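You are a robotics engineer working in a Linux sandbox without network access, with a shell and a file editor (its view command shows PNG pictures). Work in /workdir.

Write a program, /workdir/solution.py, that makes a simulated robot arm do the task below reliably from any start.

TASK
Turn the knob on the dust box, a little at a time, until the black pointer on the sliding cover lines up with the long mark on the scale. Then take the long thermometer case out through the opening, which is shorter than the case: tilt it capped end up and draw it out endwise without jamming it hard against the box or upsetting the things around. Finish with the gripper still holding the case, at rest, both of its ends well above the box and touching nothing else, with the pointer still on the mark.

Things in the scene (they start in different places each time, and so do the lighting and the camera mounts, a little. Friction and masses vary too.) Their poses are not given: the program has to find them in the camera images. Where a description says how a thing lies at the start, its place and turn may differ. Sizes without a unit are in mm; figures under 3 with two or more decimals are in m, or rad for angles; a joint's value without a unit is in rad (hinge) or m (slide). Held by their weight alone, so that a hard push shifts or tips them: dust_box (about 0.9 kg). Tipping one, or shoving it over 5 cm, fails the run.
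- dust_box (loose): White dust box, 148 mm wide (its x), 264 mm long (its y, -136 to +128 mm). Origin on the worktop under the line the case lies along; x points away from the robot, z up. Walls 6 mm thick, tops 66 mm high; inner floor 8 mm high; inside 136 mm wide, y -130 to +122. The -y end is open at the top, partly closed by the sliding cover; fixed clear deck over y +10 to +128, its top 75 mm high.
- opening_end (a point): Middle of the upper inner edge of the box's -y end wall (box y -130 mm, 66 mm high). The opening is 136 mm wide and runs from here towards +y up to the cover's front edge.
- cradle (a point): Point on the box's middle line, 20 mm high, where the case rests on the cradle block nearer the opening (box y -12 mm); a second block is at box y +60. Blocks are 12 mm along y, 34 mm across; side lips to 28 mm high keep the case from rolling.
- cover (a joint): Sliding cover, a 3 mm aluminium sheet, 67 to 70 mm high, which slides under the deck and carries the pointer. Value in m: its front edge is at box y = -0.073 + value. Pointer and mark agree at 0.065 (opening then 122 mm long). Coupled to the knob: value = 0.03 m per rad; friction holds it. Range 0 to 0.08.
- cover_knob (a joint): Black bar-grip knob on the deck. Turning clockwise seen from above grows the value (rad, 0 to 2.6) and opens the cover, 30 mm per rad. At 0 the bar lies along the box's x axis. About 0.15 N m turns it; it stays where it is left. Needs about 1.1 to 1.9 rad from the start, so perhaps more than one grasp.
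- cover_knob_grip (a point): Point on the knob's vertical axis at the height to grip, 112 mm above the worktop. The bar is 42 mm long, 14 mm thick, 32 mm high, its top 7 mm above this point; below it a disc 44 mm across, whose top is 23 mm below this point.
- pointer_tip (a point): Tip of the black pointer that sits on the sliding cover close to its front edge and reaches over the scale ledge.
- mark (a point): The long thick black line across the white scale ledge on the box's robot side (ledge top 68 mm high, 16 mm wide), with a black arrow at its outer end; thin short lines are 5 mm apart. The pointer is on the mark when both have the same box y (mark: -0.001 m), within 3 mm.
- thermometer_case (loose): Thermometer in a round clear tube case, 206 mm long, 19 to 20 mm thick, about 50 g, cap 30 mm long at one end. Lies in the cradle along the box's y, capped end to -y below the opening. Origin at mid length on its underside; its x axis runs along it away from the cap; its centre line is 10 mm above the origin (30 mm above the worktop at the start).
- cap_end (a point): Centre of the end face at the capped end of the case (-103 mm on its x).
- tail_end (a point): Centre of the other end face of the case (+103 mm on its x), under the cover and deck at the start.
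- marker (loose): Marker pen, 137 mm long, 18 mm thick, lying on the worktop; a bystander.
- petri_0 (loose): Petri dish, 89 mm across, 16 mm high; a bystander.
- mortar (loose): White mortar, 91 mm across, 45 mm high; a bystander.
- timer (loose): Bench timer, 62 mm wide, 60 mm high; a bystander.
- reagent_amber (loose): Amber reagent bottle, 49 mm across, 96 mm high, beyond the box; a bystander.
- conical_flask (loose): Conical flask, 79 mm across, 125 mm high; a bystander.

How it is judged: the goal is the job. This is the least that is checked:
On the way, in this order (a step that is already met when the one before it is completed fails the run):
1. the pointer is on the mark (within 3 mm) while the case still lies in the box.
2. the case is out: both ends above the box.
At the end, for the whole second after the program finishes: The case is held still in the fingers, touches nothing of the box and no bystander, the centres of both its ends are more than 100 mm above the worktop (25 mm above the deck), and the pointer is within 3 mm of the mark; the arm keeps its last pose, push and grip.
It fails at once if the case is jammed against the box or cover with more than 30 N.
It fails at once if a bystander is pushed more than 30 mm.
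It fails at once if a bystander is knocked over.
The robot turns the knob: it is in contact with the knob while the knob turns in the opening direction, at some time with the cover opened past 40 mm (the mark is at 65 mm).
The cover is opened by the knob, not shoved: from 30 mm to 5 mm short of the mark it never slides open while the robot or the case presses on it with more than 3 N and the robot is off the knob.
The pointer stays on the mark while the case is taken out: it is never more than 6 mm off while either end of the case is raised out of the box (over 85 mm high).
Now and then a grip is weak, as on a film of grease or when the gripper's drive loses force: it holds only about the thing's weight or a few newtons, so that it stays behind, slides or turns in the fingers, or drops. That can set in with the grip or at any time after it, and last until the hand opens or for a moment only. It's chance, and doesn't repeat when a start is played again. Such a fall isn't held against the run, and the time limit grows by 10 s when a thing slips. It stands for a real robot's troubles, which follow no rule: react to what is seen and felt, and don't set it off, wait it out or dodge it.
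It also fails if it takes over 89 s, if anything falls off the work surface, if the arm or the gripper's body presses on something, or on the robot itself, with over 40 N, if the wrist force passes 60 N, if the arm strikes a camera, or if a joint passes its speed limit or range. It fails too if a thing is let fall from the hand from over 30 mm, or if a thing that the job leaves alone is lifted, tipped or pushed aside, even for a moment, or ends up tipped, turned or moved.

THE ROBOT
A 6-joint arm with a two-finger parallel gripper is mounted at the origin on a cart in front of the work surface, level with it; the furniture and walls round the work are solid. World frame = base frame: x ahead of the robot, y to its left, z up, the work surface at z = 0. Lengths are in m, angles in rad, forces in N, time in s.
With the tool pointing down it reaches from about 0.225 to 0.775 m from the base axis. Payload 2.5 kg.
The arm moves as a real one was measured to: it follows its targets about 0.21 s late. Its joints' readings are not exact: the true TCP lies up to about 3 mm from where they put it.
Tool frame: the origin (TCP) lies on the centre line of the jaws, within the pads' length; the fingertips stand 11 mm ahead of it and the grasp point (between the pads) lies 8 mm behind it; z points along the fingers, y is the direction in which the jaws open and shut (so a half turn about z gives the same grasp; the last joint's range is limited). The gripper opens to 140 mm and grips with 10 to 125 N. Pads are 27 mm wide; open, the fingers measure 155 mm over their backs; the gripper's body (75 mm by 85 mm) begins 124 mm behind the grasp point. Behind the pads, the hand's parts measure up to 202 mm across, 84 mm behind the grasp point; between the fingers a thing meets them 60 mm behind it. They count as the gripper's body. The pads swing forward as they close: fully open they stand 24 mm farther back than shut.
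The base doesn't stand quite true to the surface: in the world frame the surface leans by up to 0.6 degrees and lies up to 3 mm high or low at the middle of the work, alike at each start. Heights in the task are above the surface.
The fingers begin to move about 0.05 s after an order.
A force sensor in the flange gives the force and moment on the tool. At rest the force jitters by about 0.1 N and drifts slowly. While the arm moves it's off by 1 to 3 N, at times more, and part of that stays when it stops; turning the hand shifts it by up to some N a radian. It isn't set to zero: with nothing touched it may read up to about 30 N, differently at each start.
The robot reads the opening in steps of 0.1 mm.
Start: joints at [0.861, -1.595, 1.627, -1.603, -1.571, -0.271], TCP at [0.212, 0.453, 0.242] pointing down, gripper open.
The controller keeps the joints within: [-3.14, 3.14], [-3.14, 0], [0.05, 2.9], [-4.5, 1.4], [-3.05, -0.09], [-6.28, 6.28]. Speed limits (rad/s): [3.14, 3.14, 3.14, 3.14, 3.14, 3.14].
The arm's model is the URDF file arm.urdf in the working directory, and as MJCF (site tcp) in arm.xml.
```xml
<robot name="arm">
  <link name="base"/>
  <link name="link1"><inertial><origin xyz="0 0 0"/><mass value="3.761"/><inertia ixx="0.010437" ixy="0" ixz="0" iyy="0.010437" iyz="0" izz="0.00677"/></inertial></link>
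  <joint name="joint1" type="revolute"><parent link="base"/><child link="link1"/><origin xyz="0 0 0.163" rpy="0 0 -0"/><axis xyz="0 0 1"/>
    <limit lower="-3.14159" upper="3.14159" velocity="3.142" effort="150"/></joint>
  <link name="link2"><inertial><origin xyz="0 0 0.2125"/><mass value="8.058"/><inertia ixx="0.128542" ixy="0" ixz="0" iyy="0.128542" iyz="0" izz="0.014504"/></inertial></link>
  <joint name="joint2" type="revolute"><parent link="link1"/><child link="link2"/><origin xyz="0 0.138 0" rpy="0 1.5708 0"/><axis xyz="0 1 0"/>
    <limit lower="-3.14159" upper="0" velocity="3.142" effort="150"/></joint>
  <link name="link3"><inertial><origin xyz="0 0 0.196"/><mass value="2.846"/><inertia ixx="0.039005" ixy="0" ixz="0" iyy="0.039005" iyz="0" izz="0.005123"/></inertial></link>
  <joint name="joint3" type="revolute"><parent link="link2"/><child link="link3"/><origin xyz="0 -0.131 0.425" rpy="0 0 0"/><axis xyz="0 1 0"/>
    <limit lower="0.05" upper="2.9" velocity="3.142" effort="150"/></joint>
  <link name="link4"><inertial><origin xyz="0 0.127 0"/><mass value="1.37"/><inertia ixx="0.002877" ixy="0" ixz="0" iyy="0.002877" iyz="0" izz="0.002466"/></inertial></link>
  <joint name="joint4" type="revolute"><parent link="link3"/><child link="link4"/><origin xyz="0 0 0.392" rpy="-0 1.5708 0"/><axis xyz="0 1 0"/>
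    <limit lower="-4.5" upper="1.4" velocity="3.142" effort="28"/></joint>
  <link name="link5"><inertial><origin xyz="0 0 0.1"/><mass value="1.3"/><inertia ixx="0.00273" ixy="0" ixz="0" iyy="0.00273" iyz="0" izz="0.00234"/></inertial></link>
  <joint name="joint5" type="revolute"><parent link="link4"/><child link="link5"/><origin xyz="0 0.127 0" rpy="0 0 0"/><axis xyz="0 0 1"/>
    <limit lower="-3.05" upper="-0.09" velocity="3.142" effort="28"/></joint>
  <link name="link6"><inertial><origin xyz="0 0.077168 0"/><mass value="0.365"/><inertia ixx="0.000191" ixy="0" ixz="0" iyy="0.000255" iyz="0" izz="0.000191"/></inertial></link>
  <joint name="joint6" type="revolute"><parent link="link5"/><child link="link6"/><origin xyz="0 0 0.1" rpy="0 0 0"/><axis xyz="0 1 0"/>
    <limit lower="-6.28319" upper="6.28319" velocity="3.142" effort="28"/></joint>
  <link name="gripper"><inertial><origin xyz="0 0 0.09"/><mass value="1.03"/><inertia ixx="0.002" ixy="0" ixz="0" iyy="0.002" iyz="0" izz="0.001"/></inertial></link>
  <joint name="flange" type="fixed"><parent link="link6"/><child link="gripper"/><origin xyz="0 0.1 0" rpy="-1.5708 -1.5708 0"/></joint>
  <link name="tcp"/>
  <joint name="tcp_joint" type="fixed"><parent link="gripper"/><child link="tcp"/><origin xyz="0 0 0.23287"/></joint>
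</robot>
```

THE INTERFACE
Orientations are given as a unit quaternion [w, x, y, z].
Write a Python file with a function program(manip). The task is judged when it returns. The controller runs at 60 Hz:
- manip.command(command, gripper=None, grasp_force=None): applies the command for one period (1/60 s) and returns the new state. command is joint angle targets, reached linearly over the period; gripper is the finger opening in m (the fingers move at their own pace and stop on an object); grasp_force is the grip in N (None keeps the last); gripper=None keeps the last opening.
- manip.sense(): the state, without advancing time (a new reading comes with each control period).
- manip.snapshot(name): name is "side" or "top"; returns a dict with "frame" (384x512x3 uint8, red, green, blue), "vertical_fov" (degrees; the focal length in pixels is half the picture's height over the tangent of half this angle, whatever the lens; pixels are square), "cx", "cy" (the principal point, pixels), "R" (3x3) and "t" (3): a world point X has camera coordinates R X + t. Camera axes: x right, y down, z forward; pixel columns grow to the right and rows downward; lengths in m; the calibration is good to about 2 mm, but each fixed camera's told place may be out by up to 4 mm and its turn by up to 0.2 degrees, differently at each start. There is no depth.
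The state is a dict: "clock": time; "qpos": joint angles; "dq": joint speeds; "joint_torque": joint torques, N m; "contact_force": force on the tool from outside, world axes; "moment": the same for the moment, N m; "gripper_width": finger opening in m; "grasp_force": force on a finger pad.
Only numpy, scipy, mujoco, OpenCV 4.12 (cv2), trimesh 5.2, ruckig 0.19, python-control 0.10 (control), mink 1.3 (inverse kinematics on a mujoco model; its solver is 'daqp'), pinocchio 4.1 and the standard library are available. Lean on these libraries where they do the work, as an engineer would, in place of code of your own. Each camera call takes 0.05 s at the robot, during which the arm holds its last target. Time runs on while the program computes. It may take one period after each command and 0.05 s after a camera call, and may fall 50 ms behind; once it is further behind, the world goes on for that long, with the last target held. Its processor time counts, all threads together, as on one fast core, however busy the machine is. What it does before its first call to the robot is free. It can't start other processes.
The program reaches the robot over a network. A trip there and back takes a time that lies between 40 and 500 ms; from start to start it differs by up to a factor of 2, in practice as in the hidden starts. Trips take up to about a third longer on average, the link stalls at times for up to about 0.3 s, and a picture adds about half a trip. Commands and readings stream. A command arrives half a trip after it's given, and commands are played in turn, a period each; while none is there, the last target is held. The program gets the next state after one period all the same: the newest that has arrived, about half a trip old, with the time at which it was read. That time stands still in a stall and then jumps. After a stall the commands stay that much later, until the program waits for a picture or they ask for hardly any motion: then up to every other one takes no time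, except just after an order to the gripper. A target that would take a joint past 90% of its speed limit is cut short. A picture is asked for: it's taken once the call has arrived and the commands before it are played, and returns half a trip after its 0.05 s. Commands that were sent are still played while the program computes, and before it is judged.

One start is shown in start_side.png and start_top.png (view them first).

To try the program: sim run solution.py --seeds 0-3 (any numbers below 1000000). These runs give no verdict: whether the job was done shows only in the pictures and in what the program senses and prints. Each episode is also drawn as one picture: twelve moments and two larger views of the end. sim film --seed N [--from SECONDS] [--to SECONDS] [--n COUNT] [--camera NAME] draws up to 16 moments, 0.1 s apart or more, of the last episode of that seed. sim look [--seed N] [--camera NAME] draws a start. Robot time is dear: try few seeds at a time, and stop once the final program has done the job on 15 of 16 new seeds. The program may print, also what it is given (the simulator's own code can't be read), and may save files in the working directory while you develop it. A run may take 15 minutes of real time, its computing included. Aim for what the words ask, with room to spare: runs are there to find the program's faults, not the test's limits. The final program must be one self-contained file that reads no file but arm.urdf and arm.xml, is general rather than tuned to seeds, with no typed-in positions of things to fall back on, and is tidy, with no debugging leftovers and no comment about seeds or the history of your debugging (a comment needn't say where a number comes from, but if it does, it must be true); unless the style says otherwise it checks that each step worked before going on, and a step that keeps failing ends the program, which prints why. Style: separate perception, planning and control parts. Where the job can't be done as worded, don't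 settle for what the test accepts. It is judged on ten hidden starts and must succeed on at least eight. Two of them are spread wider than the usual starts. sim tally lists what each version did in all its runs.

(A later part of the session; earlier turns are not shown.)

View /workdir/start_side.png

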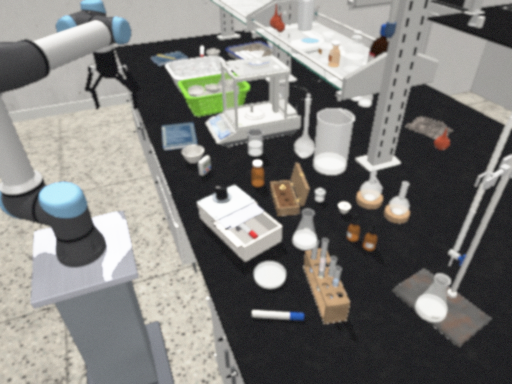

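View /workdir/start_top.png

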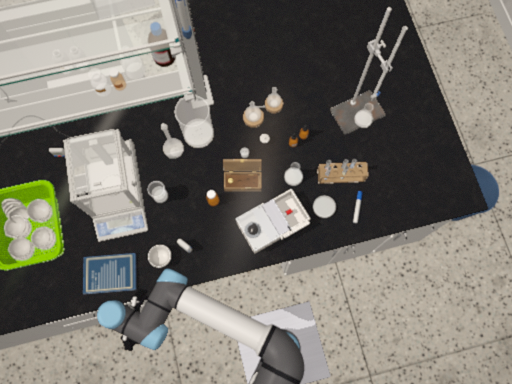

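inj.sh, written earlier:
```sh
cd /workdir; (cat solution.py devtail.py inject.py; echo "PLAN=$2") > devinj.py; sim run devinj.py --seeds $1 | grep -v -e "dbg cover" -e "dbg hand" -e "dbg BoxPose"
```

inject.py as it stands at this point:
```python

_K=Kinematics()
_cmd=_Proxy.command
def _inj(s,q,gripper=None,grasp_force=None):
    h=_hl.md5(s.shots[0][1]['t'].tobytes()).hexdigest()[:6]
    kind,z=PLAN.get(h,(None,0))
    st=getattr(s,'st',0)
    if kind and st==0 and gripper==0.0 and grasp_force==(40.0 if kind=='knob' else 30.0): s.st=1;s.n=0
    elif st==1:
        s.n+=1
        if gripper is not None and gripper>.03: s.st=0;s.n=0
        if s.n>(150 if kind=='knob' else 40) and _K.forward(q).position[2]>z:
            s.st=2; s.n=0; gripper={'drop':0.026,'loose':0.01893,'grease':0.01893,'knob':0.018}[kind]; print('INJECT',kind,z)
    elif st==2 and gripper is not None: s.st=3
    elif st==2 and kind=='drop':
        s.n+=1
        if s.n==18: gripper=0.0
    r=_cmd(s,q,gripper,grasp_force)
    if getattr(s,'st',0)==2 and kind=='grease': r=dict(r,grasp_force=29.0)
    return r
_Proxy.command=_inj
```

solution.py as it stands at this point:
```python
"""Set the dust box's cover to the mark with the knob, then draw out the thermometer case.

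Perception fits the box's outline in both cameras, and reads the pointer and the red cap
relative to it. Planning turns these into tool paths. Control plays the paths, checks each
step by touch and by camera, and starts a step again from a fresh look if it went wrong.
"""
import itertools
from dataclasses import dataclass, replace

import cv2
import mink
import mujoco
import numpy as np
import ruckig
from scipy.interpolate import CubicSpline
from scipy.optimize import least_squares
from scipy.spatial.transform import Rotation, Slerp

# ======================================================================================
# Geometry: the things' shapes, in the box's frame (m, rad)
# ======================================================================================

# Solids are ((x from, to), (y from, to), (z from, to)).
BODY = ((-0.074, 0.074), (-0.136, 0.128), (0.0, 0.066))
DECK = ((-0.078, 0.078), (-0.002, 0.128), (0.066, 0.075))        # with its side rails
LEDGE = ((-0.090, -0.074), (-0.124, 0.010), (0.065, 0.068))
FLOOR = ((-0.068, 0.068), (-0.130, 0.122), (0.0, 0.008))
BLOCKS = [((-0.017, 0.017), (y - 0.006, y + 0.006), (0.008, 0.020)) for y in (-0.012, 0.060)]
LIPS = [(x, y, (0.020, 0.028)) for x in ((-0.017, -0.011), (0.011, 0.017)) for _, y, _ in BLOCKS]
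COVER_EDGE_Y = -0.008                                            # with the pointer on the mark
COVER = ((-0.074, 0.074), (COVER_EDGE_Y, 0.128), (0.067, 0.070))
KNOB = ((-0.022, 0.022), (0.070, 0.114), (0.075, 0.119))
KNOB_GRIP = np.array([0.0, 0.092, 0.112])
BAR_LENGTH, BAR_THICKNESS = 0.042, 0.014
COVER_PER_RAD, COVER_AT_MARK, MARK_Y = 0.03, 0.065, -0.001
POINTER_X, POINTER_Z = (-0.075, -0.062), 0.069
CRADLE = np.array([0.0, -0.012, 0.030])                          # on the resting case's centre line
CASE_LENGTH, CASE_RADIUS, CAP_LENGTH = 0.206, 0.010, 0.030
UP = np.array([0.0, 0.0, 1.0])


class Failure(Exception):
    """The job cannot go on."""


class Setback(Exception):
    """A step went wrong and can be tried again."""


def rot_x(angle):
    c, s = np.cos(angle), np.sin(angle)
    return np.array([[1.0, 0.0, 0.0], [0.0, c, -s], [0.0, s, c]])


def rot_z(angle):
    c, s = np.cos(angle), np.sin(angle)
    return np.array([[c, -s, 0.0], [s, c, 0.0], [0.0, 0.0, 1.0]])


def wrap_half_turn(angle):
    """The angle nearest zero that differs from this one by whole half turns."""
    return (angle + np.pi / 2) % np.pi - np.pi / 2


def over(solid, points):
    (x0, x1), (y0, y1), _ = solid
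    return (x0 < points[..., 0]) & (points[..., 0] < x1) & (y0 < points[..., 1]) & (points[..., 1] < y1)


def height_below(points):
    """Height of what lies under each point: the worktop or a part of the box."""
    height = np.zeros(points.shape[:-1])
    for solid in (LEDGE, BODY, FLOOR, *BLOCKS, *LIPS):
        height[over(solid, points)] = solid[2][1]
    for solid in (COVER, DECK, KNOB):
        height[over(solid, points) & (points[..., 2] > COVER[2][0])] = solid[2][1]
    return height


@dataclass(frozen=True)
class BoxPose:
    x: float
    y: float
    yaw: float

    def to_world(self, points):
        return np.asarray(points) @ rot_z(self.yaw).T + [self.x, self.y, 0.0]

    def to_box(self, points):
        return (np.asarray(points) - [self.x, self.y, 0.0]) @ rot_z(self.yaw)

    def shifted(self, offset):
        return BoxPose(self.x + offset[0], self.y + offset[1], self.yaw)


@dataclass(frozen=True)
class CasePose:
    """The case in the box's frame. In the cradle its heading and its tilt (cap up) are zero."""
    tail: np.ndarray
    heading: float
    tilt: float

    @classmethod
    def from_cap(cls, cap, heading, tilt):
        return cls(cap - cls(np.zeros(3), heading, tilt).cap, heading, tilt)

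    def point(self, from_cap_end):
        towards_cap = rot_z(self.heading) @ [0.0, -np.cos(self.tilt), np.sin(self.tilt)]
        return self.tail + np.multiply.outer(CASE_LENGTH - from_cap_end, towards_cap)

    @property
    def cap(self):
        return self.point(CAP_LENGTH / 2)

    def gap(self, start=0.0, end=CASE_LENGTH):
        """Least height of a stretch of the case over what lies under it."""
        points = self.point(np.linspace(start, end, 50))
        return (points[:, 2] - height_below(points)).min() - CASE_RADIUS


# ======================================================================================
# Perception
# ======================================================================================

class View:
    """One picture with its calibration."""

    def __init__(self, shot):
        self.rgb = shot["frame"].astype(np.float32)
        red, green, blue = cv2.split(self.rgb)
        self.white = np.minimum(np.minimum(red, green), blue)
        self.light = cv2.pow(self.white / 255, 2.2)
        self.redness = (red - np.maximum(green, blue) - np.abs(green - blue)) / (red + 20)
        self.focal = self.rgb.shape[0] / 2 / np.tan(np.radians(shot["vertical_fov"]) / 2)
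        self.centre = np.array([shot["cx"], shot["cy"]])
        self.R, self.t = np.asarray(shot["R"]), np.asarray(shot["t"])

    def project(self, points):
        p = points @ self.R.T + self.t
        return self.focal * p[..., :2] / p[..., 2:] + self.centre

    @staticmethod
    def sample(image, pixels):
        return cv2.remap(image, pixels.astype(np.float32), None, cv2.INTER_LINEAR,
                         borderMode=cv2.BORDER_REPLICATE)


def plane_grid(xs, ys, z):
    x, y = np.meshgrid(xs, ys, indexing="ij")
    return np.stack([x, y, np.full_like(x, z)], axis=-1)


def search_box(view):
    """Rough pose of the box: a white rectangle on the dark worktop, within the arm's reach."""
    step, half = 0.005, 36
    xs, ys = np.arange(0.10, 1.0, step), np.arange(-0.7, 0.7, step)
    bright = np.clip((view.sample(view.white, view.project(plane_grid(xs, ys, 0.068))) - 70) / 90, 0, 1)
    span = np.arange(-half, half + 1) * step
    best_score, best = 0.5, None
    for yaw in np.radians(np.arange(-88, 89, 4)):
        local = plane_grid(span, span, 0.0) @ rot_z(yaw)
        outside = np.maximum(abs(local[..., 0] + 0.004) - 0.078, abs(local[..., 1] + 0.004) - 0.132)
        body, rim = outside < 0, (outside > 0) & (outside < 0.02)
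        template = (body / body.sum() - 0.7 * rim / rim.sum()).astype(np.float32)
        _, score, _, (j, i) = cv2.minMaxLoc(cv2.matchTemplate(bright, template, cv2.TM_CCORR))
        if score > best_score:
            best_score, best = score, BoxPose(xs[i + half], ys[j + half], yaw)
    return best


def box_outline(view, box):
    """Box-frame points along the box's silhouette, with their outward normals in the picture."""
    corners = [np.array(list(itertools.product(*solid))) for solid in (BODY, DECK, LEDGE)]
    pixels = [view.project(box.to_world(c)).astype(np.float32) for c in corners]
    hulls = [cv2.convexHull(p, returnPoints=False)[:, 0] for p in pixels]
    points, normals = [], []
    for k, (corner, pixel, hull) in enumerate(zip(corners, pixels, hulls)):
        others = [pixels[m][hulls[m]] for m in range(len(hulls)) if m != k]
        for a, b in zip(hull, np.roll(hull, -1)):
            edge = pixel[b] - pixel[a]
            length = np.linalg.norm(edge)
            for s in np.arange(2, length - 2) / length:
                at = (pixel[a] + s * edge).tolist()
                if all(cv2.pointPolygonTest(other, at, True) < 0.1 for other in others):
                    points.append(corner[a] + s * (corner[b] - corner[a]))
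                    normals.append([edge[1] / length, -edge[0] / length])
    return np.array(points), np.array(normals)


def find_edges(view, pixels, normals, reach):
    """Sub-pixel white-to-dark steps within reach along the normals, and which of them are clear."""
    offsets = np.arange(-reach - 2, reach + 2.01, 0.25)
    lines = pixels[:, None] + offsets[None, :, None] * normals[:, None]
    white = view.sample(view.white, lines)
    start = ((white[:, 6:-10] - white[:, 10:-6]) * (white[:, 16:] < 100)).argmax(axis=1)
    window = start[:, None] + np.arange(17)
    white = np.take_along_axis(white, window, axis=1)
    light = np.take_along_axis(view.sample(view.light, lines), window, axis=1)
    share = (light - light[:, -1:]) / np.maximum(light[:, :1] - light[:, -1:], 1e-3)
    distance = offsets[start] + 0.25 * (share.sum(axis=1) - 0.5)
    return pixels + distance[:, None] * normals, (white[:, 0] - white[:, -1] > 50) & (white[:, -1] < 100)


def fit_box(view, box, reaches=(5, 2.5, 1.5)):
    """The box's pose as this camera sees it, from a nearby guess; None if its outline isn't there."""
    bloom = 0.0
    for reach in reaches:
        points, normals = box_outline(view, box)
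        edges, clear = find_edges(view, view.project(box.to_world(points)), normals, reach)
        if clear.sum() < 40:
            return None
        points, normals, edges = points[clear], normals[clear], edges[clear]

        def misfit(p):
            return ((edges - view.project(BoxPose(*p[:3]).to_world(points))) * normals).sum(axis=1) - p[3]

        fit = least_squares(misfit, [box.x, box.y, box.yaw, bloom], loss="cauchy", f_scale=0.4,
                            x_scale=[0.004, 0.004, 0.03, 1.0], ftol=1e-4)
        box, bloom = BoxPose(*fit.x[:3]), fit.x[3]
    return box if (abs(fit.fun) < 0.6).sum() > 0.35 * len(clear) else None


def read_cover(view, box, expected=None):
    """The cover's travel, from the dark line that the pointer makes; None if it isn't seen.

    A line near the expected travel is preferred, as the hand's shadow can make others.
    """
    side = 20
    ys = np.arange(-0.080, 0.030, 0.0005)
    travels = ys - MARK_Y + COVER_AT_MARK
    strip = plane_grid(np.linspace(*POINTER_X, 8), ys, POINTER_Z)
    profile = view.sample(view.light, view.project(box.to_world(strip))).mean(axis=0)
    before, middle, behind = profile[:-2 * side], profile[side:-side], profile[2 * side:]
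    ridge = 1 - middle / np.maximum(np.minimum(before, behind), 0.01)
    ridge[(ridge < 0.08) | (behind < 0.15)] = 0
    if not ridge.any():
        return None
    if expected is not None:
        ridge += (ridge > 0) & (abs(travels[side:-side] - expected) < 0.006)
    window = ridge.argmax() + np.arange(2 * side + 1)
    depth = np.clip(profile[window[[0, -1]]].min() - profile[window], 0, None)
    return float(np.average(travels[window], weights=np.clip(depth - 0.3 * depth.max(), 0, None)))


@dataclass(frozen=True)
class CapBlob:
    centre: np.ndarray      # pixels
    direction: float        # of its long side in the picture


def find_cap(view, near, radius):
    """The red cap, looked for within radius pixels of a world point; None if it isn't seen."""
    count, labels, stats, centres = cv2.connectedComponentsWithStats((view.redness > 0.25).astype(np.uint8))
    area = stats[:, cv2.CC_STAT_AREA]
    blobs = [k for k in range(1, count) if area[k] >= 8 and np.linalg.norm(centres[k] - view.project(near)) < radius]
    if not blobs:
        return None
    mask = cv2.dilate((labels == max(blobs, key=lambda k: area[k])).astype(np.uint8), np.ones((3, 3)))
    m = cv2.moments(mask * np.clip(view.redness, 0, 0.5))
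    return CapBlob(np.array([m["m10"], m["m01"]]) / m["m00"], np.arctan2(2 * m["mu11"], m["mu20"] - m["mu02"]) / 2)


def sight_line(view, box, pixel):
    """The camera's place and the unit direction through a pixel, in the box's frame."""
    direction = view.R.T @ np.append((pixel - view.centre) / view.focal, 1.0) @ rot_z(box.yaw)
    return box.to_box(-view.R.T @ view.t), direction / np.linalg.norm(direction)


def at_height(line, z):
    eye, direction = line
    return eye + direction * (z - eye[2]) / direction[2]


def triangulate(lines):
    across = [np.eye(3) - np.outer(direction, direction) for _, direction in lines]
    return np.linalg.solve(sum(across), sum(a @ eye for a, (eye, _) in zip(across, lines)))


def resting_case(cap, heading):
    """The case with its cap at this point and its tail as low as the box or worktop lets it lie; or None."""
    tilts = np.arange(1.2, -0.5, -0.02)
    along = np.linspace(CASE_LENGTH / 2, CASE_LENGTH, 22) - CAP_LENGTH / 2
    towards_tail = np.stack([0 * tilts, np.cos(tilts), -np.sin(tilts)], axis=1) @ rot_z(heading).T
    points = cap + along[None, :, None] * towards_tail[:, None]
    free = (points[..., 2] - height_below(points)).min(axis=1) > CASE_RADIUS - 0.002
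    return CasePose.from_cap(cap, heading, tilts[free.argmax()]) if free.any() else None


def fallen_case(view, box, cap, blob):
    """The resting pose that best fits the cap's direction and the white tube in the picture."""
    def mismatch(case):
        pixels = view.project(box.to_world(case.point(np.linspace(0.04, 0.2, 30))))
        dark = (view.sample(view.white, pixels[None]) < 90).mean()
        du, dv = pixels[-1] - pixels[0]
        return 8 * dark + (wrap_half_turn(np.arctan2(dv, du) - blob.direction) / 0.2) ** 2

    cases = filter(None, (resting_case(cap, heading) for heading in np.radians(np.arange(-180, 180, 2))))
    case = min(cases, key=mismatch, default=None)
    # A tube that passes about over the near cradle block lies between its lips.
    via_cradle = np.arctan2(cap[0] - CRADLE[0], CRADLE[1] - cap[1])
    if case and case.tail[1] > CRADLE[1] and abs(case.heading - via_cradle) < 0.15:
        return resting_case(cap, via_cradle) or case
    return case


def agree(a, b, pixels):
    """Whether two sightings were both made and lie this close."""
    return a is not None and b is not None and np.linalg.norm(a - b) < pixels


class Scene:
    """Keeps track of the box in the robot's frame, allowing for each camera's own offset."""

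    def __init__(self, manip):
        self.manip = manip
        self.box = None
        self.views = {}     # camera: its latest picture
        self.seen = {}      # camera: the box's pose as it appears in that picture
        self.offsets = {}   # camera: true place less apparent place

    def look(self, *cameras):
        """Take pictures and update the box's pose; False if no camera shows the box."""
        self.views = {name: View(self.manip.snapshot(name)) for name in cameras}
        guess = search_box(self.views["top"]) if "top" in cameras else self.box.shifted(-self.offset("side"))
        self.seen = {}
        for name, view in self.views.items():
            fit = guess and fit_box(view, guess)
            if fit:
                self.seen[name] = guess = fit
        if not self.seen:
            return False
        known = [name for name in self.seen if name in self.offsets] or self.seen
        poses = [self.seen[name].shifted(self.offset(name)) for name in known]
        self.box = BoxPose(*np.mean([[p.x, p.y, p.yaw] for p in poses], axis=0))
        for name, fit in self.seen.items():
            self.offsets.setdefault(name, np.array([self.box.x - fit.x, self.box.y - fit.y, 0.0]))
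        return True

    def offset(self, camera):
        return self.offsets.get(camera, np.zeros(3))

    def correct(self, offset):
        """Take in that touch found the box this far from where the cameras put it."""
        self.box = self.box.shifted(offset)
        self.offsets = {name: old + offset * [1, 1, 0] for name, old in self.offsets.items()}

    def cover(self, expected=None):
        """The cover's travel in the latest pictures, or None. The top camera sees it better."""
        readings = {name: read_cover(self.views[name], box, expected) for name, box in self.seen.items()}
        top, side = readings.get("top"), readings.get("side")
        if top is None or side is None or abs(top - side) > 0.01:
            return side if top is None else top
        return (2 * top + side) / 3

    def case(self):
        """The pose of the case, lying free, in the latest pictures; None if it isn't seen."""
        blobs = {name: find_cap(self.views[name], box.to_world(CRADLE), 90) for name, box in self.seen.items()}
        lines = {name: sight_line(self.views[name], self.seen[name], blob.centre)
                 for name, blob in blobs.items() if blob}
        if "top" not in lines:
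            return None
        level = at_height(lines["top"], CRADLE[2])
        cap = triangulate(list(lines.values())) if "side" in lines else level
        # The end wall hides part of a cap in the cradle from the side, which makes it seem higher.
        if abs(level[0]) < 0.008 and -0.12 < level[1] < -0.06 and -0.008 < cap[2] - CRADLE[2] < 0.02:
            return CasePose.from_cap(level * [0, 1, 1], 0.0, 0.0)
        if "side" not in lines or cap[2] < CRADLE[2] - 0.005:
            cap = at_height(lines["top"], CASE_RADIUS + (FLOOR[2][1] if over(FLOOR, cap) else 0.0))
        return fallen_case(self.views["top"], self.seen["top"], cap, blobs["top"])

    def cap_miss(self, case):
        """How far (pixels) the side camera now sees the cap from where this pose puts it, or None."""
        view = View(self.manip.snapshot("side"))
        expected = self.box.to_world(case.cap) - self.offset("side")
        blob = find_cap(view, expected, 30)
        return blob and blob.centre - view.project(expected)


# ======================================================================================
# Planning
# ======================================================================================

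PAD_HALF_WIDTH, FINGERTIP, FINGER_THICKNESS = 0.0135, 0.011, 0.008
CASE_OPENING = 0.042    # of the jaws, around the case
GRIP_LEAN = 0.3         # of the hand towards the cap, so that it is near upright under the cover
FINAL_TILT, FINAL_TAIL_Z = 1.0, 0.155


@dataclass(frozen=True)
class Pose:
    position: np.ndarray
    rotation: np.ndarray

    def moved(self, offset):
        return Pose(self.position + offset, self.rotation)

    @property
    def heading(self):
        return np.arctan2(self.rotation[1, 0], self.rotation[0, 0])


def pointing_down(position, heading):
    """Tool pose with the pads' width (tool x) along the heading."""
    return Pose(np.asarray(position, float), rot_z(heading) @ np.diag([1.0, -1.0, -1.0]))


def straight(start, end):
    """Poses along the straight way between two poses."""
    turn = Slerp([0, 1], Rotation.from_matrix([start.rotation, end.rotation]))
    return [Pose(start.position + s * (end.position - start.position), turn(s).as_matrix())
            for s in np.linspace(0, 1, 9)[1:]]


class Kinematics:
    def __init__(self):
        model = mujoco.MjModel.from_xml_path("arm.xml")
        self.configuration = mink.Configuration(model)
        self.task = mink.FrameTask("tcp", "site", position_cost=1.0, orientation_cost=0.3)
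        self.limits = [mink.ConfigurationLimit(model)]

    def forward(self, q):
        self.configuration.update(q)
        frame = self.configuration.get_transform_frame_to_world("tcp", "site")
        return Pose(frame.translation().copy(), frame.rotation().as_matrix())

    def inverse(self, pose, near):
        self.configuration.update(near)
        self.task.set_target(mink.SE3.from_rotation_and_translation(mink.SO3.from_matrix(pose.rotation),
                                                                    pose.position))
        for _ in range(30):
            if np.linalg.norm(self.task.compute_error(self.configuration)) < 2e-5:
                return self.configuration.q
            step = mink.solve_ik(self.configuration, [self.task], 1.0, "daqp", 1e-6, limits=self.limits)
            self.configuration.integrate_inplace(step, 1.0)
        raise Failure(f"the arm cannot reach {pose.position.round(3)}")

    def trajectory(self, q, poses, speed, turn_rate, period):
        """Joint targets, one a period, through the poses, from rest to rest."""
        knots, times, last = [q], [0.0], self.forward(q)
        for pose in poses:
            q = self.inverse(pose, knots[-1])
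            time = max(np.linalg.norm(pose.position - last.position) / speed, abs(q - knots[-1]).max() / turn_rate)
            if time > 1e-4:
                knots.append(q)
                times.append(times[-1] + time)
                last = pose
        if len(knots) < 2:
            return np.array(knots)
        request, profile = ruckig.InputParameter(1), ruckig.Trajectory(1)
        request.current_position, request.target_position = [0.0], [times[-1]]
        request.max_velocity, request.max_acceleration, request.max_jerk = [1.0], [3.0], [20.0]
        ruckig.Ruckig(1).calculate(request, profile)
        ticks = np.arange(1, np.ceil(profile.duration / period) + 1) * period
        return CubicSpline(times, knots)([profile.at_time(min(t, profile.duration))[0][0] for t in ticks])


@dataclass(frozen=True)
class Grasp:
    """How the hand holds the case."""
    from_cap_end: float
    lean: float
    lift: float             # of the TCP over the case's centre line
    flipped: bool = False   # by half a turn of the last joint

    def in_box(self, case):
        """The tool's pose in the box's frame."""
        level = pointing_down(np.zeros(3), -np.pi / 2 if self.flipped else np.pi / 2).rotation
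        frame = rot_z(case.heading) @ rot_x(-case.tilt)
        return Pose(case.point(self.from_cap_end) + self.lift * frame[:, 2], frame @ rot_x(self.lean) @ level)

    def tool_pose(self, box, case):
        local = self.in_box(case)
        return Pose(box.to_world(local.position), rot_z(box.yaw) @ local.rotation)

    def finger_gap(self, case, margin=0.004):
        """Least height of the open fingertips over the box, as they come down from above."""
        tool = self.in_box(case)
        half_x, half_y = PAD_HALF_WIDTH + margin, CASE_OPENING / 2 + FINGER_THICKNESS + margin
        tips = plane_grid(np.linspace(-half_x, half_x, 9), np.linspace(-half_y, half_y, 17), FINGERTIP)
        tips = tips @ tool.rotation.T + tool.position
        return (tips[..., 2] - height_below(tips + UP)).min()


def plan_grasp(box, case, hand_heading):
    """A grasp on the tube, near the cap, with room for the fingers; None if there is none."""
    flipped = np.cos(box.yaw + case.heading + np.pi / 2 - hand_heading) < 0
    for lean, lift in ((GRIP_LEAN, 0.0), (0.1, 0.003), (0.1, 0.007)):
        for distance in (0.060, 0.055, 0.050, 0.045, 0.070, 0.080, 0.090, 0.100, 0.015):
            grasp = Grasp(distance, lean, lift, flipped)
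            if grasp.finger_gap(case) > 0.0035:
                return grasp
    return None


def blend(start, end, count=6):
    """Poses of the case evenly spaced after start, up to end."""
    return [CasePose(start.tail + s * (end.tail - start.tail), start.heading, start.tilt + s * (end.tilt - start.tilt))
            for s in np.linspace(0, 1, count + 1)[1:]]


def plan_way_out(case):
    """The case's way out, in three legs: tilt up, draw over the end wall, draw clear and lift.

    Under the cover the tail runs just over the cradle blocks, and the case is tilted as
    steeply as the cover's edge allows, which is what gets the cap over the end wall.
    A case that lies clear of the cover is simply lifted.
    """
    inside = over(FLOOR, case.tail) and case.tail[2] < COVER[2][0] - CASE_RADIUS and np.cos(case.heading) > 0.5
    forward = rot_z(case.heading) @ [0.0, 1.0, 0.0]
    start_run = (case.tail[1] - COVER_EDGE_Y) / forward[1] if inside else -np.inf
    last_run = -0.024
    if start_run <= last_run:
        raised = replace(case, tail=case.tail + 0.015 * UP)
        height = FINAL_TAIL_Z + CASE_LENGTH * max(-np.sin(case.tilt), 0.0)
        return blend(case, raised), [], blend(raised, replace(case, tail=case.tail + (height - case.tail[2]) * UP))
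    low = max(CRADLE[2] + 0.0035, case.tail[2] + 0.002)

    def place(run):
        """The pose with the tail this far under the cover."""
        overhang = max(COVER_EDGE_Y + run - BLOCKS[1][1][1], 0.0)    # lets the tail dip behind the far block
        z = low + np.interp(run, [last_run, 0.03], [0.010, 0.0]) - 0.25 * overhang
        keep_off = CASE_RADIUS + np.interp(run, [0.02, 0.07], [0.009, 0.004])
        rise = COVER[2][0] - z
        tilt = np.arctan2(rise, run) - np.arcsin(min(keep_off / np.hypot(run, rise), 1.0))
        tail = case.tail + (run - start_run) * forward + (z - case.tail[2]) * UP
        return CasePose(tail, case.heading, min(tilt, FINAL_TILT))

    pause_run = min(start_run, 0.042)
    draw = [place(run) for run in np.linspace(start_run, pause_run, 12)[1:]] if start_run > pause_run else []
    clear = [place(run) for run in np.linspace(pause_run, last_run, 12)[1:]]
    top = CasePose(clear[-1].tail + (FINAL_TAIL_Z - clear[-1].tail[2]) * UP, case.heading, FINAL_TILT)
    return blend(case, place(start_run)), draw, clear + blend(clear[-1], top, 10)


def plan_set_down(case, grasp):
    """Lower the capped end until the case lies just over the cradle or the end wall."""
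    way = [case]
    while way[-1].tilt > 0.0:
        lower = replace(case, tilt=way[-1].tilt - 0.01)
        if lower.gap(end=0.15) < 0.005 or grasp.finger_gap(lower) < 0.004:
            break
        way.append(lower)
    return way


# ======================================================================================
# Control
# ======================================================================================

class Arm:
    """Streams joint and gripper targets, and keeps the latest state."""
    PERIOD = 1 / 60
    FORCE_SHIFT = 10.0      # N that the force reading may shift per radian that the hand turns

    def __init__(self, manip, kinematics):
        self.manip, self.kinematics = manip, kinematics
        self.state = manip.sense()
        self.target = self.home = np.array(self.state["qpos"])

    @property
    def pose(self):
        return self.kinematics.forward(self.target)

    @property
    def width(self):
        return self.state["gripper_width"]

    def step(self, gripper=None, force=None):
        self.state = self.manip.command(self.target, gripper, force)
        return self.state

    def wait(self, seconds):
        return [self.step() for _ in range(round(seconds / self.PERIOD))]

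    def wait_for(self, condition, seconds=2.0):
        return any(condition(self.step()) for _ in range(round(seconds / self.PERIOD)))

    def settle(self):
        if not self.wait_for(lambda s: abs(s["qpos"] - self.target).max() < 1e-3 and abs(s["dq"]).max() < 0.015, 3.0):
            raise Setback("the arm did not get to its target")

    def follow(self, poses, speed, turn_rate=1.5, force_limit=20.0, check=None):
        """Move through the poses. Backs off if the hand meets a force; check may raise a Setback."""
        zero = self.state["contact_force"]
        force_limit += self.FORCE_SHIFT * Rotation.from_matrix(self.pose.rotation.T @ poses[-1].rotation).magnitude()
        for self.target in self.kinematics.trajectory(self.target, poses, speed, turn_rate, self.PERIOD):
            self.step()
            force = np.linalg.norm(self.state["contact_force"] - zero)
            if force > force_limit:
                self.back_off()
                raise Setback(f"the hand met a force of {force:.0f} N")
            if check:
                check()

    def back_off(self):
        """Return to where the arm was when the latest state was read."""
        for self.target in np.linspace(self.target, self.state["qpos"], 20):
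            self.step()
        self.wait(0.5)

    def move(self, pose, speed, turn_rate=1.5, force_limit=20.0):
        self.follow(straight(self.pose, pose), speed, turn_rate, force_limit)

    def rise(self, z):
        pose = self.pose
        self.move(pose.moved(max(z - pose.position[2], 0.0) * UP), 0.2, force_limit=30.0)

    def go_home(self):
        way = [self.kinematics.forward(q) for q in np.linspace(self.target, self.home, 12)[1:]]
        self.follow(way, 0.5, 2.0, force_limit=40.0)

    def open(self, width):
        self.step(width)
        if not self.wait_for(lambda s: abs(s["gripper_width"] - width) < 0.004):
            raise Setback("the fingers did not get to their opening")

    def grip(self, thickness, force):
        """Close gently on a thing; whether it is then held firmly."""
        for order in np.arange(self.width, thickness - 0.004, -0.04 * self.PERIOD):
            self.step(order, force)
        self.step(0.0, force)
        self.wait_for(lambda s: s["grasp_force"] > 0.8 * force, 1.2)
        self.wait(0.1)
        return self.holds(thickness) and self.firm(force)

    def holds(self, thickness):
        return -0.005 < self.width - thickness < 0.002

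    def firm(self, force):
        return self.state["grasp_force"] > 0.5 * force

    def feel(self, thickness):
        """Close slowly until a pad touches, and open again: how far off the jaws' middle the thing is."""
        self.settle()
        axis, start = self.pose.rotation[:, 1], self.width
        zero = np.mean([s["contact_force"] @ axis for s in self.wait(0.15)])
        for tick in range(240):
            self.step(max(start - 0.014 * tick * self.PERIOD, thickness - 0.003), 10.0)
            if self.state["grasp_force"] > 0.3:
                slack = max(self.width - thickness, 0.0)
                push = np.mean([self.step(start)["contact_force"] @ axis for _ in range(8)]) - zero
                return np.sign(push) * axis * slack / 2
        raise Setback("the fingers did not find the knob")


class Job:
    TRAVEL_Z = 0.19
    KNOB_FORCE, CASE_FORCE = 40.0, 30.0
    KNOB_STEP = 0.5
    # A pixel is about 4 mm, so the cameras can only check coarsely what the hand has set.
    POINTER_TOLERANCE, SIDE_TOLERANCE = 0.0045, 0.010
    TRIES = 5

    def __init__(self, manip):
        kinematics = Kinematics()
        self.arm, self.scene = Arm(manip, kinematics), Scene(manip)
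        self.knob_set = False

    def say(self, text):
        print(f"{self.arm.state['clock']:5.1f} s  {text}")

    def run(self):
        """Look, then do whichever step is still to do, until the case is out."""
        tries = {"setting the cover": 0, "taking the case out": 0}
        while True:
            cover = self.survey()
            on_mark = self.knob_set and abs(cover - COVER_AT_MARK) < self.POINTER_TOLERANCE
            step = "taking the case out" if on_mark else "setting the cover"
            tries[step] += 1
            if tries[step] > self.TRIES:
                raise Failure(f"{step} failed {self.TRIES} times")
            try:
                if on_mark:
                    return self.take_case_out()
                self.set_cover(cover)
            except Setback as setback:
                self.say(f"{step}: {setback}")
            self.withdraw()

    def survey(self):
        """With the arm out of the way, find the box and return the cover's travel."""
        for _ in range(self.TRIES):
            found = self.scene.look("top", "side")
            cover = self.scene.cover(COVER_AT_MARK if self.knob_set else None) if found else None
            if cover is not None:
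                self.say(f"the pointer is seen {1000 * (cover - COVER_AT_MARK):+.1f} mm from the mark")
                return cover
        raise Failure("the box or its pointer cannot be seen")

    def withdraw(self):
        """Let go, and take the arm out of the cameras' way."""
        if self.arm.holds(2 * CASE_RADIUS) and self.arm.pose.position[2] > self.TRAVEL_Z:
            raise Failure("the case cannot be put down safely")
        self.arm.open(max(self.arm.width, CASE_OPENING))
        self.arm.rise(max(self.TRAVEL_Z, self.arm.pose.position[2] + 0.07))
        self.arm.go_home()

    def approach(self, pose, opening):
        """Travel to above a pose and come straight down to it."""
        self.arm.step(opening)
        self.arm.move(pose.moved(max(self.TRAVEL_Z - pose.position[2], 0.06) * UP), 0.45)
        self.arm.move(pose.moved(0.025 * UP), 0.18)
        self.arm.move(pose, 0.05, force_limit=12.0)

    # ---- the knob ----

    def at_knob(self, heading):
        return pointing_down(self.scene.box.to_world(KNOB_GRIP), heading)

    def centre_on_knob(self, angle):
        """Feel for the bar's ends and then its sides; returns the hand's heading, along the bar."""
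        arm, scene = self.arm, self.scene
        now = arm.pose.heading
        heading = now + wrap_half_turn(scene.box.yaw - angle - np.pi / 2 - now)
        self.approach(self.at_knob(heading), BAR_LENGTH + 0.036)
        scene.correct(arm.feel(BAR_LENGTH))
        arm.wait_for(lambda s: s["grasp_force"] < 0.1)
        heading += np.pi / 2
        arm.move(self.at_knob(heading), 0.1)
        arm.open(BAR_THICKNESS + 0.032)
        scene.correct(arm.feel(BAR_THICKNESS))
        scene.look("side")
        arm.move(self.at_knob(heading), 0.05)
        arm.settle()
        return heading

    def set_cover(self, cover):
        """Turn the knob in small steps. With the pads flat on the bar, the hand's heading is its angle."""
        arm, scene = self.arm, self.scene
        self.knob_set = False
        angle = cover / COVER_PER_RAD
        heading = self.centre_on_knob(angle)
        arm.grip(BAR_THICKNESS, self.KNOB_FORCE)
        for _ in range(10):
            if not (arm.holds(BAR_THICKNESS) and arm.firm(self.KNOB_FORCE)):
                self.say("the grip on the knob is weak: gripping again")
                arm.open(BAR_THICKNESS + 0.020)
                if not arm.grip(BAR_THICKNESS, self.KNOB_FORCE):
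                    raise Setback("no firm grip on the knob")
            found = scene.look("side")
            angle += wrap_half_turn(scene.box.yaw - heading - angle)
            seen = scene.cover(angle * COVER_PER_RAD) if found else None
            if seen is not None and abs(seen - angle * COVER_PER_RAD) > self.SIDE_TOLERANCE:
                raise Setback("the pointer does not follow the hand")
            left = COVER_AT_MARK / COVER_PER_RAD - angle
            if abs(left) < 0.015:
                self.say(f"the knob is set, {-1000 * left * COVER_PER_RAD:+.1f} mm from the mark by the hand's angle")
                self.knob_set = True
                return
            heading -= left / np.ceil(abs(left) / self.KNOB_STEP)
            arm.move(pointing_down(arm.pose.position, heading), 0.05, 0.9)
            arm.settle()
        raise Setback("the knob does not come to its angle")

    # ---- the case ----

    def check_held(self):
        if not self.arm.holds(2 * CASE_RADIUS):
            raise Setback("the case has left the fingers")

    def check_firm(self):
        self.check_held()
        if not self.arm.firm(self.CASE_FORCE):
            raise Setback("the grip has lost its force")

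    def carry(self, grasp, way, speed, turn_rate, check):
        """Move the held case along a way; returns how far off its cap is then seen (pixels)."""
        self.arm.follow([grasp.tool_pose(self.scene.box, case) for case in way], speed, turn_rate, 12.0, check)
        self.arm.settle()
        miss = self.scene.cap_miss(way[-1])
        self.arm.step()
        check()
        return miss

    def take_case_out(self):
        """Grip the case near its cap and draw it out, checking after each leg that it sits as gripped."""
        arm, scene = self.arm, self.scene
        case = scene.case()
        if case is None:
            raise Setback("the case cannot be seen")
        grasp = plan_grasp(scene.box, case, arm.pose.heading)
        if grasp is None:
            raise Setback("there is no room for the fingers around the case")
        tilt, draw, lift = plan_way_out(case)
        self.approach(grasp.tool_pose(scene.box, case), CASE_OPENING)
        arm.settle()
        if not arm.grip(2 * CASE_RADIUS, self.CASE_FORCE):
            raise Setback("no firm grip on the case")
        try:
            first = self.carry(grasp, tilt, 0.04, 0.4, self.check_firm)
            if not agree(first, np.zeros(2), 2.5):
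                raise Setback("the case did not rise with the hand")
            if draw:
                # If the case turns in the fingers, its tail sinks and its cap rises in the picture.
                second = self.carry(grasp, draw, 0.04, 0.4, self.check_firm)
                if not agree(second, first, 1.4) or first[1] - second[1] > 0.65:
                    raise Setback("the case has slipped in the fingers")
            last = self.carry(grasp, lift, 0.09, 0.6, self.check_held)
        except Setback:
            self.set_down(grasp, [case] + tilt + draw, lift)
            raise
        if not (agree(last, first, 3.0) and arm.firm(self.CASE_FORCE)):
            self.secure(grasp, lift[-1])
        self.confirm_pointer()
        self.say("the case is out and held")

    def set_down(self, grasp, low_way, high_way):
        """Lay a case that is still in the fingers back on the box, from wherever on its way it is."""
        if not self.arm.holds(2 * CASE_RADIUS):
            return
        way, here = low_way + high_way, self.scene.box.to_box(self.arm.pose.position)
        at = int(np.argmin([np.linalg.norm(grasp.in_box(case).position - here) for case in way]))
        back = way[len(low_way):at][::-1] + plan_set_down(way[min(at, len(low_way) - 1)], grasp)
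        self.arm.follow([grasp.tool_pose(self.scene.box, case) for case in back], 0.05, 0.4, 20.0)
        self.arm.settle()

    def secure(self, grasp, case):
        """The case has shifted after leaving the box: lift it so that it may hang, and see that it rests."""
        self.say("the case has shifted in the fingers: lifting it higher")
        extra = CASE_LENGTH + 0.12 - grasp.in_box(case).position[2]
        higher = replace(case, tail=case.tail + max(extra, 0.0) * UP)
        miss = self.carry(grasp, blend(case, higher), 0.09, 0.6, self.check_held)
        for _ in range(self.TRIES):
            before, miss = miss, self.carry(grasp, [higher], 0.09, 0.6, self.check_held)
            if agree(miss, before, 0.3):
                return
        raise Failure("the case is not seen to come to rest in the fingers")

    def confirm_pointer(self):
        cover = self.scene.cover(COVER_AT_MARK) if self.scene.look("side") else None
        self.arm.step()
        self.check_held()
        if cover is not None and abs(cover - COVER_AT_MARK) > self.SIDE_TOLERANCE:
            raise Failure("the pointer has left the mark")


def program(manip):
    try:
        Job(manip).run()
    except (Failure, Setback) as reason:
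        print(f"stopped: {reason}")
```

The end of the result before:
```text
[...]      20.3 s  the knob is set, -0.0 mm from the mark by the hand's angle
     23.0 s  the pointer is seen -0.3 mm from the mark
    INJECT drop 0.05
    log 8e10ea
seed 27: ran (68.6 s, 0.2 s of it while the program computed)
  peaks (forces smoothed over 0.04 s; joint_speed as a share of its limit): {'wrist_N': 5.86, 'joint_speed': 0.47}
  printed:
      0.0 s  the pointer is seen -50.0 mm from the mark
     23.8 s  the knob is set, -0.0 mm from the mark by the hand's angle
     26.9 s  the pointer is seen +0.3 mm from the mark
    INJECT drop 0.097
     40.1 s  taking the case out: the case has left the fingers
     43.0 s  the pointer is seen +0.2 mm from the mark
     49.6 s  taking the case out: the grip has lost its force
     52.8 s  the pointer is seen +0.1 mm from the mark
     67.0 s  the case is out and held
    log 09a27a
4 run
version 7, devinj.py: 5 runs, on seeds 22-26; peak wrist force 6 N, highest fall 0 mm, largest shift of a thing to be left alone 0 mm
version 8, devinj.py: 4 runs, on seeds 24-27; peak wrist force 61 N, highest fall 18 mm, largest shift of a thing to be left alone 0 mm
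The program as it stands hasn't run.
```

```bash
cd /workdir; python - <<'E'
import pickle,numpy as np,solution as S
k=S.Kinematics()
st,sh=pickle.load(open('data/r_8e10ea.pkl','rb'))
for q,g,s in st[-130::2]:
    print(s['clock'],'cmd z',round(k.forward(q).position[2]*1e3,1),'z',round(k.forward(s['qpos']).position[2]*1e3,1),g,round(s['gripper_width']*1e3,1),round(s['grasp_force'],1),s['contact_force'].round(0))
E
```

```text
29.2333 cmd z 31.3 z 30.1 0.0 17.0 30.0 [ 5. -2. -3.]
29.2333 cmd z 32.0 z 30.1 0.0 17.0 30.0 [ 5. -2. -3.]
29.2333 cmd z 32.7 z 30.1 0.0 17.0 30.0 [ 5. -2. -3.]
29.3417 cmd z 33.6 z 30.1 0.0 17.0 30.0 [ 5. -2. -4.]
29.375 cmd z 34.7 z 30.1 0.0 17.0 30.0 [ 5. -2. -4.]
29.4083 cmd z 35.8 z 30.1 0.0 17.0 30.0 [ 4. -2. -4.]
29.4417 cmd z 37.0 z 30.2 0.0 17.0 30.0 [ 5. -2. -4.]
29.475 cmd z 38.3 z 30.2 0.0 17.0 30.0 [ 5. -2. -4.]
29.5083 cmd z 39.7 z 30.3 0.0 17.0 29.9 [ 5. -2. -5.]
29.5417 cmd z 41.0 z 30.5 0.0 17.0 29.9 [ 5. -2. -5.]
29.5583 cmd z 42.3 z 30.6 0.0 17.0 29.9 [ 5. -2. -4.]
29.6083 cmd z 43.6 z 31.0 0.0 17.1 27.7 [ 5. -2. -5.]
29.6417 cmd z 45.0 z 31.5 0.0 17.1 27.1 [ 5. -2. -6.]
29.6833 cmd z 46.3 z 32.2 0.0 17.1 27.0 [ 5. -2. -4.]
29.7083 cmd z 47.6 z 32.7 0.0 17.1 27.0 [ 5. -1. -5.]
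29.7417 cmd z 48.9 z 33.5 0.0 17.1 27.0 [ 5. -2. -5.]
29.75 cmd z 50.2 z 33.7 0.026 17.1 27.0 [ 5. -2. -5.]
29.75 cmd z 51.5 z 33.7 0.026 17.1 27.0 [ 5. -2. -5.]
29.75 cmd z 52.8 z 33.7 0.026 17.1 27.0 [ 5. -2. -5.]
29.75 cmd z 54.0 z 33.7 0.026 17.1 27.0 [ 5. -2. -5.]
29.75 cmd z 55.2 z 33.7 0.026 17.1 27.0 [ 5. -2. -5.]
29.75 cmd z 56.2 z 33.7 0.026 17.1 27.0 [ 5. -2. -5.]
29.9833 cmd z 57.1 z 41.5 0.026 17.1 26.9 [ 4. -2. -4.]
30.0167 cmd z 57.9 z 42.7 0.026 17.1 26.9 [ 4. -1. -5.]
30.0333 cmd z 58.6 z 43.2 0.026 17.1 26.9 [ 4. -0. -5.]
30.0667 cmd z 59.1 z 44.1 0.0 17.1 26.9 [ 5. -1. -5.]
30.1 cmd z 59.5 z 44.8 0.0 17.1 26.9 [ 4. -2. -5.]
30.1417 cmd z 59.8 z 45.5 0.0 17.1 26.9 [ 4. -2. -5.]
30.175 cmd z 60.0 z 46.1 0.0 18.1 14.0 [ 5. -3. -6.]
30.2083 cmd z 60.0 z 46.9 0.0 24.4 0.0 [ 5. -2. -5.]
30.2333 cmd z 60.0 z 47.5 0.0 25.8 0.0 [ 5. -2. -5.]
30.2667 cmd z 60.1 z 48.5 0.0 25.9 0.0 [ 5. -2. -5.]
30.3 cmd z 60.1 z 49.5 0.0 26.1 0.0 [ 4. -1. -5.]
30.3333 cmd z 59.8 z 50.5 0.0 26.1 0.0 [ 4. -2. -5.]
30.3667 cmd z 59.1 z 51.6 0.0 26.1 0.0 [ 5. -2. -6.]
30.4 cmd z 58.1 z 52.7 0.0 26.1 0.0 [ 5. -2. -5.]
30.4417 cmd z 57.4 z 54.0 0.0 26.1 0.0 [ 5. -2. -5.]
30.4833 cmd z 56.4 z 55.2 0.0 23.6 0.0 [ 5. -2. -4.]
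30.5167 cmd z 55.2 z 56.1 0.0 16.1 0.0 [ 5. -2. -4.]
30.55 cmd z 53.9 z 56.9 0.0 7.8 0.0 [ 5. -2. -4.]
30.575 cmd z 52.4 z 57.4 0.0 2.0 0.0 [ 4. -2. -4.]
30.6083 cmd z 50.9 z 58.0 0.0 0.1 0.0 [ 4. -2. -5.]
30.6333 cmd z 49.4 z 58.3 0.0 0.0 0.0 [ 5. -3. -5.]
30.6667 cmd z 47.8 z 58.8 0.0 0.0 0.0 [ 5. -2. -5.]
30.6917 cmd z 46.3 z 59.0 0.0 0.0 0.0 [ 5. -2. -5.]
30.75 cmd z 44.9 z 59.4 0.0 0.0 0.0 [ 4. -2. -4.]
30.775 cmd z 43.5 z 59.5 0.0 0.0 0.0 [ 5. -2. -5.]
30.8083 cmd z 42.4 z 59.5 0.0 0.0 0.0 [ 4. -2. -4.]
30.85 cmd z 41.3 z 59.3 0.0 0.0 0.0 [ 4. -2. -5.]
30.8667 cmd z 40.5 z 59.1 0.0 0.0 0.0 [ 5. -2. -5.]
30.875 cmd z 39.8 z 59.0 0.0 0.0 0.0 [ 4. -2. -5.]
30.9083 cmd z 39.3 z 58.6 0.0 0.0 0.0 [ 4. -2. -5.]
30.9667 cmd z 38.9 z 57.4 0.0 0.0 0.0 [ 4. -2. -5.]
30.9917 cmd z 38.7 z 56.7 0.0 0.0 0.0 [ 4. -1. -5.]
31.025 cmd z 38.6 z 55.8 0.0 0.0 0.0 [ 4. -1. -4.]
31.0583 cmd z 38.5 z 54.6 0.0 0.0 0.0 [ 5. -1. -4.]
31.1083 cmd z 38.5 z 52.8 0.0 0.0 0.0 [ 4. -2. -3.]
31.1417 cmd z 38.5 z 51.4 0.0 0.0 0.0 [ 5. -3. -3.]
31.1667 cmd z 38.5 z 50.4 0.0 0.0 0.3 [ 5. -3. -3.]
31.1917 cmd z 38.5 z 49.4 0.0 0.0 0.1 [ 5. -2. -5.]
31.2417 cmd z 38.5 z 47.3 0.0 0.0 0.2 [ 5. -2. -5.]
31.275 cmd z 38.5 z 46.1 0.0 0.0 7.9 [ 4. -1.  9.]
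31.3083 cmd z 38.5 z 45.5 0.0 0.0 14.1 [ 4.  1. 24.]
31.3333 cmd z 38.5 z 45.3 0.0 0.0 17.8 [ 3.  2. 32.]
31.3833 cmd z 38.5 z 44.9 0.0 0.0 24.4 [ 2.  3. 45.]
```

```bash
cd /workdir; python - <<'E'
s=open('solution.py').read()
def R(a,b):
    global s
    assert s.count(a)==1,a
    s=s.replace(a,b)
R('''        if not self.arm.holds(2 * CASE_RADIUS):
            return
        way, here''','''        if not self.arm.holds(2 * CASE_RADIUS):
            return
        # Keep the jaws apart: should the case fall out now, shut fingertips would come down on it.
        self.arm.step(2 * CASE_RADIUS - 0.0015, 10.0)
        self.arm.wait(0.6)
        self.arm.settle()
        if not self.arm.pinches(2 * CASE_RADIUS):
            return
        way, here''')
R("if self.arm.holds(2 * CASE_RADIUS) and self.arm.pose","if self.arm.pinches(2 * CASE_RADIUS) and self.arm.pose")
R('''    def firm(self, force):''','''    def pinches(self, thickness):
        return self.holds(thickness) and self.state["grasp_force"] > 0.1

    def firm(self, force):''')
R("if lower.gap(end=0.15) < 0.005 or","if lower.gap(end=0.1) < 0.008 or")
R("CASE_OPENING = 0.042    # of the jaws, around the case\n","WIDE, NARROW = 0.056, 0.042     # openings of the jaws around the case\n")
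R("GRIP_LEAN = 0.3         # of the hand towards the cap, so that it is near upright under the cover","GRIP_LEAN = 0.3                 # of the hand towards the cap, so that it is near upright while drawing")
R("    flipped: bool = False   # by","    opening: float          # of the jaws before they close\n    flipped: bool           # by")
R("CASE_OPENING / 2 +","self.opening / 2 +")
R('''        for distance in (0.060, 0.055, 0.050, 0.045, 0.070, 0.080, 0.090, 0.100, 0.015):
            grasp = Grasp(distance, lean, lift, flipped)
''','''        for distance, opening in itertools.product(distances, (WIDE, NARROW)):
            grasp = Grasp(distance, lean, lift, opening, flipped)
''')
R("    for lean, lift in ((GRIP","    distances = (0.060, 0.055, 0.050, 0.045, 0.070, 0.080, 0.090, 0.100, CAP_LENGTH / 2)\n    for lean, lift in ((GRIP")
R("max(self.arm.width, CASE_OPENING)","max(self.arm.width, NARROW)")
R("case), CASE_OPENING)","case), grasp.opening)")
open('solution.py','w').write(s)
import solution as S,numpy as np
c=S.CasePose(np.array([0,.105,.03]),0.,0.);g=S.plan_grasp(S.BoxPose(.5,0,0),c,1.);print(g)
t,d,l=S.plan_way_out(c)
for p in [c]+t+d:
    e=S.plan_set_down(p,g)[-1];print(g.in_box(p).position.round(3),g.in_box(e).position.round(3),round(e.gap(),4))
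s=open('inject.py').read()
s=s.replace("elif st==2 and gripper is not None: s.st=3","elif st==2 and gripper is not None:\n        if kind=='drop' and s.n<18 and gripper<.02: s.later=gripper; gripper=None\n        else: s.st=3").replace("gripper=0.0\n","gripper=getattr(s,'later',0.0)\n")
s=s.replace("    r=_cmd(","""    if kind=='late':
        if st==0 and gripper==0.0 and grasp_force==30.0: s.ph=1
        if getattr(s,'ph',0)==1 and gripper is not None and abs(gripper-.0185)<1e-6: s.ph=2;s.m2=0;s.z0=_K.forward(q).position[2]
        if getattr(s,'ph',0)==2 and _K.forward(q).position[2]<s.z0-.0002: s.ph=3;gripper=.026;print('INJECT late drop')
        elif getattr(s,'ph',0)==3:
            s.m2+=1
            if s.m2==10: gripper=.0185;s.ph=4
    r=_cmd(""").replace("'knob':0.018","'knob':0.018,'late':0.0189")
open('inject.py','w').write(s)
E
sh inj.sh 25-27 "{'788839':('late',0.05),'8e10ea':('drop',0.05),'09a27a':('loose',0.045)}" | grep -v drawn; sim tally | tail -2
```

```text
Grasp(from_cap_end=0.06, lean=0.3, lift=0.0, opening=0.056, flipped=np.False_)
[ 0.    -0.041  0.03 ] [ 0.    -0.041  0.03 ] -0.0
[ 0.    -0.041  0.035] [ 0.    -0.041  0.035] 0.0007
[ 0.   -0.04  0.04] [ 0.   -0.04  0.04] 0.0014
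[ 0.    -0.04   0.045] [ 0.    -0.04   0.042] 0.0013
[ 0.    -0.039  0.05 ] [ 0.    -0.04   0.043] 0.0007
[ 0.    -0.038  0.055] [ 0.    -0.04   0.043] 0.0002
[ 0.    -0.036  0.06 ] [ 0.    -0.04   0.043] -0.0008
[ 0.    -0.043  0.061] [ 0.    -0.046  0.043] -0.0006
[ 0.    -0.049  0.063] [ 0.    -0.053  0.043] 0.0002
[ 0.    -0.056  0.065] [ 0.    -0.06   0.029] -0.0014
[ 0.    -0.062  0.066] [ 0.    -0.067  0.029] -0.0007
[ 0.    -0.069  0.068] [ 0.    -0.071  0.058] 0.0033
[ 0.    -0.075  0.07 ] [ 0.    -0.075  0.07 ] 0.0045
[ 0.    -0.081  0.072] [ 0.    -0.081  0.071] 0.0035
[ 0.    -0.087  0.075] [ 0.    -0.087  0.073] 0.0101
[ 0.    -0.092  0.077] [ 0.    -0.093  0.074] 0.0094
[ 0.    -0.098  0.08 ] [ 0.    -0.1    0.075] 0.0087
[ 0.    -0.103  0.084] [ 0.    -0.105  0.077] 0.0093
seed 25: ran (54.81 s, 0.15 s of it while the program computed)
  peaks (forces smoothed over 0.04 s; joint_speed as a share of its limit): {'wrist_N': 3.68, 'joint_speed': 0.47}
  printed:
      0.0 s  the pointer is seen -54.7 mm from the mark
     21.8 s  the knob is set, -0.1 mm from the mark by the hand's angle
     24.8 s  the pointer is seen +0.1 mm from the mark
    INJECT late 0.05
    INJECT late drop
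     34.4 s  taking the case out: the grip has lost its force
     37.8 s  the pointer is seen +0.1 mm from the mark
     53.4 s  the case is out and held
    log 788839
seed 26: ran (51.62 s, 0.1 s of it while the program computed)
  peaks (forces smoothed over 0.04 s; joint_speed as a share of its limit): {'wrist_N': 3.32, 'joint_speed': 0.49}
  printed:
      0.0 s  the pointer is seen -44.7 mm from the mark
     20.3 s  the knob is set, -0.0 mm from the mark by the hand's angle
     23.0 s  the pointer is seen -0.4 mm from the mark
    INJECT drop 0.05
     31.3 s  taking the case out: the grip has lost its force
     34.4 s  the pointer is seen -0.4 mm from the mark
     50.1 s  the case is out and held
    log 8e10ea
seed 27: ran (58.96 s, 0.11 s of it while the program computed)
  peaks (forces smoothed over 0.04 s; joint_speed as a share of its limit): {'wrist_N': 5.93, 'joint_speed': 0.47}
  printed:
      0.0 s  the pointer is seen -50.0 mm from the mark
     23.9 s  the knob is set, +0.0 mm from the mark by the hand's angle
     27.0 s  the pointer is seen +0.6 mm from the mark
    INJECT loose 0.045
     37.2 s  taking the case out: the grip has lost its force
     40.5 s  the pointer is seen +0.5 mm from the mark
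     57.4 s  the case is out and held
    log 09a27a
3 run
version 9, devinj.py: 3 runs, on seeds 25-27; peak wrist force 6 N, highest fall 5 mm, largest shift of a thing to be left alone 0 mm
The program as it stands hasn't run.
```

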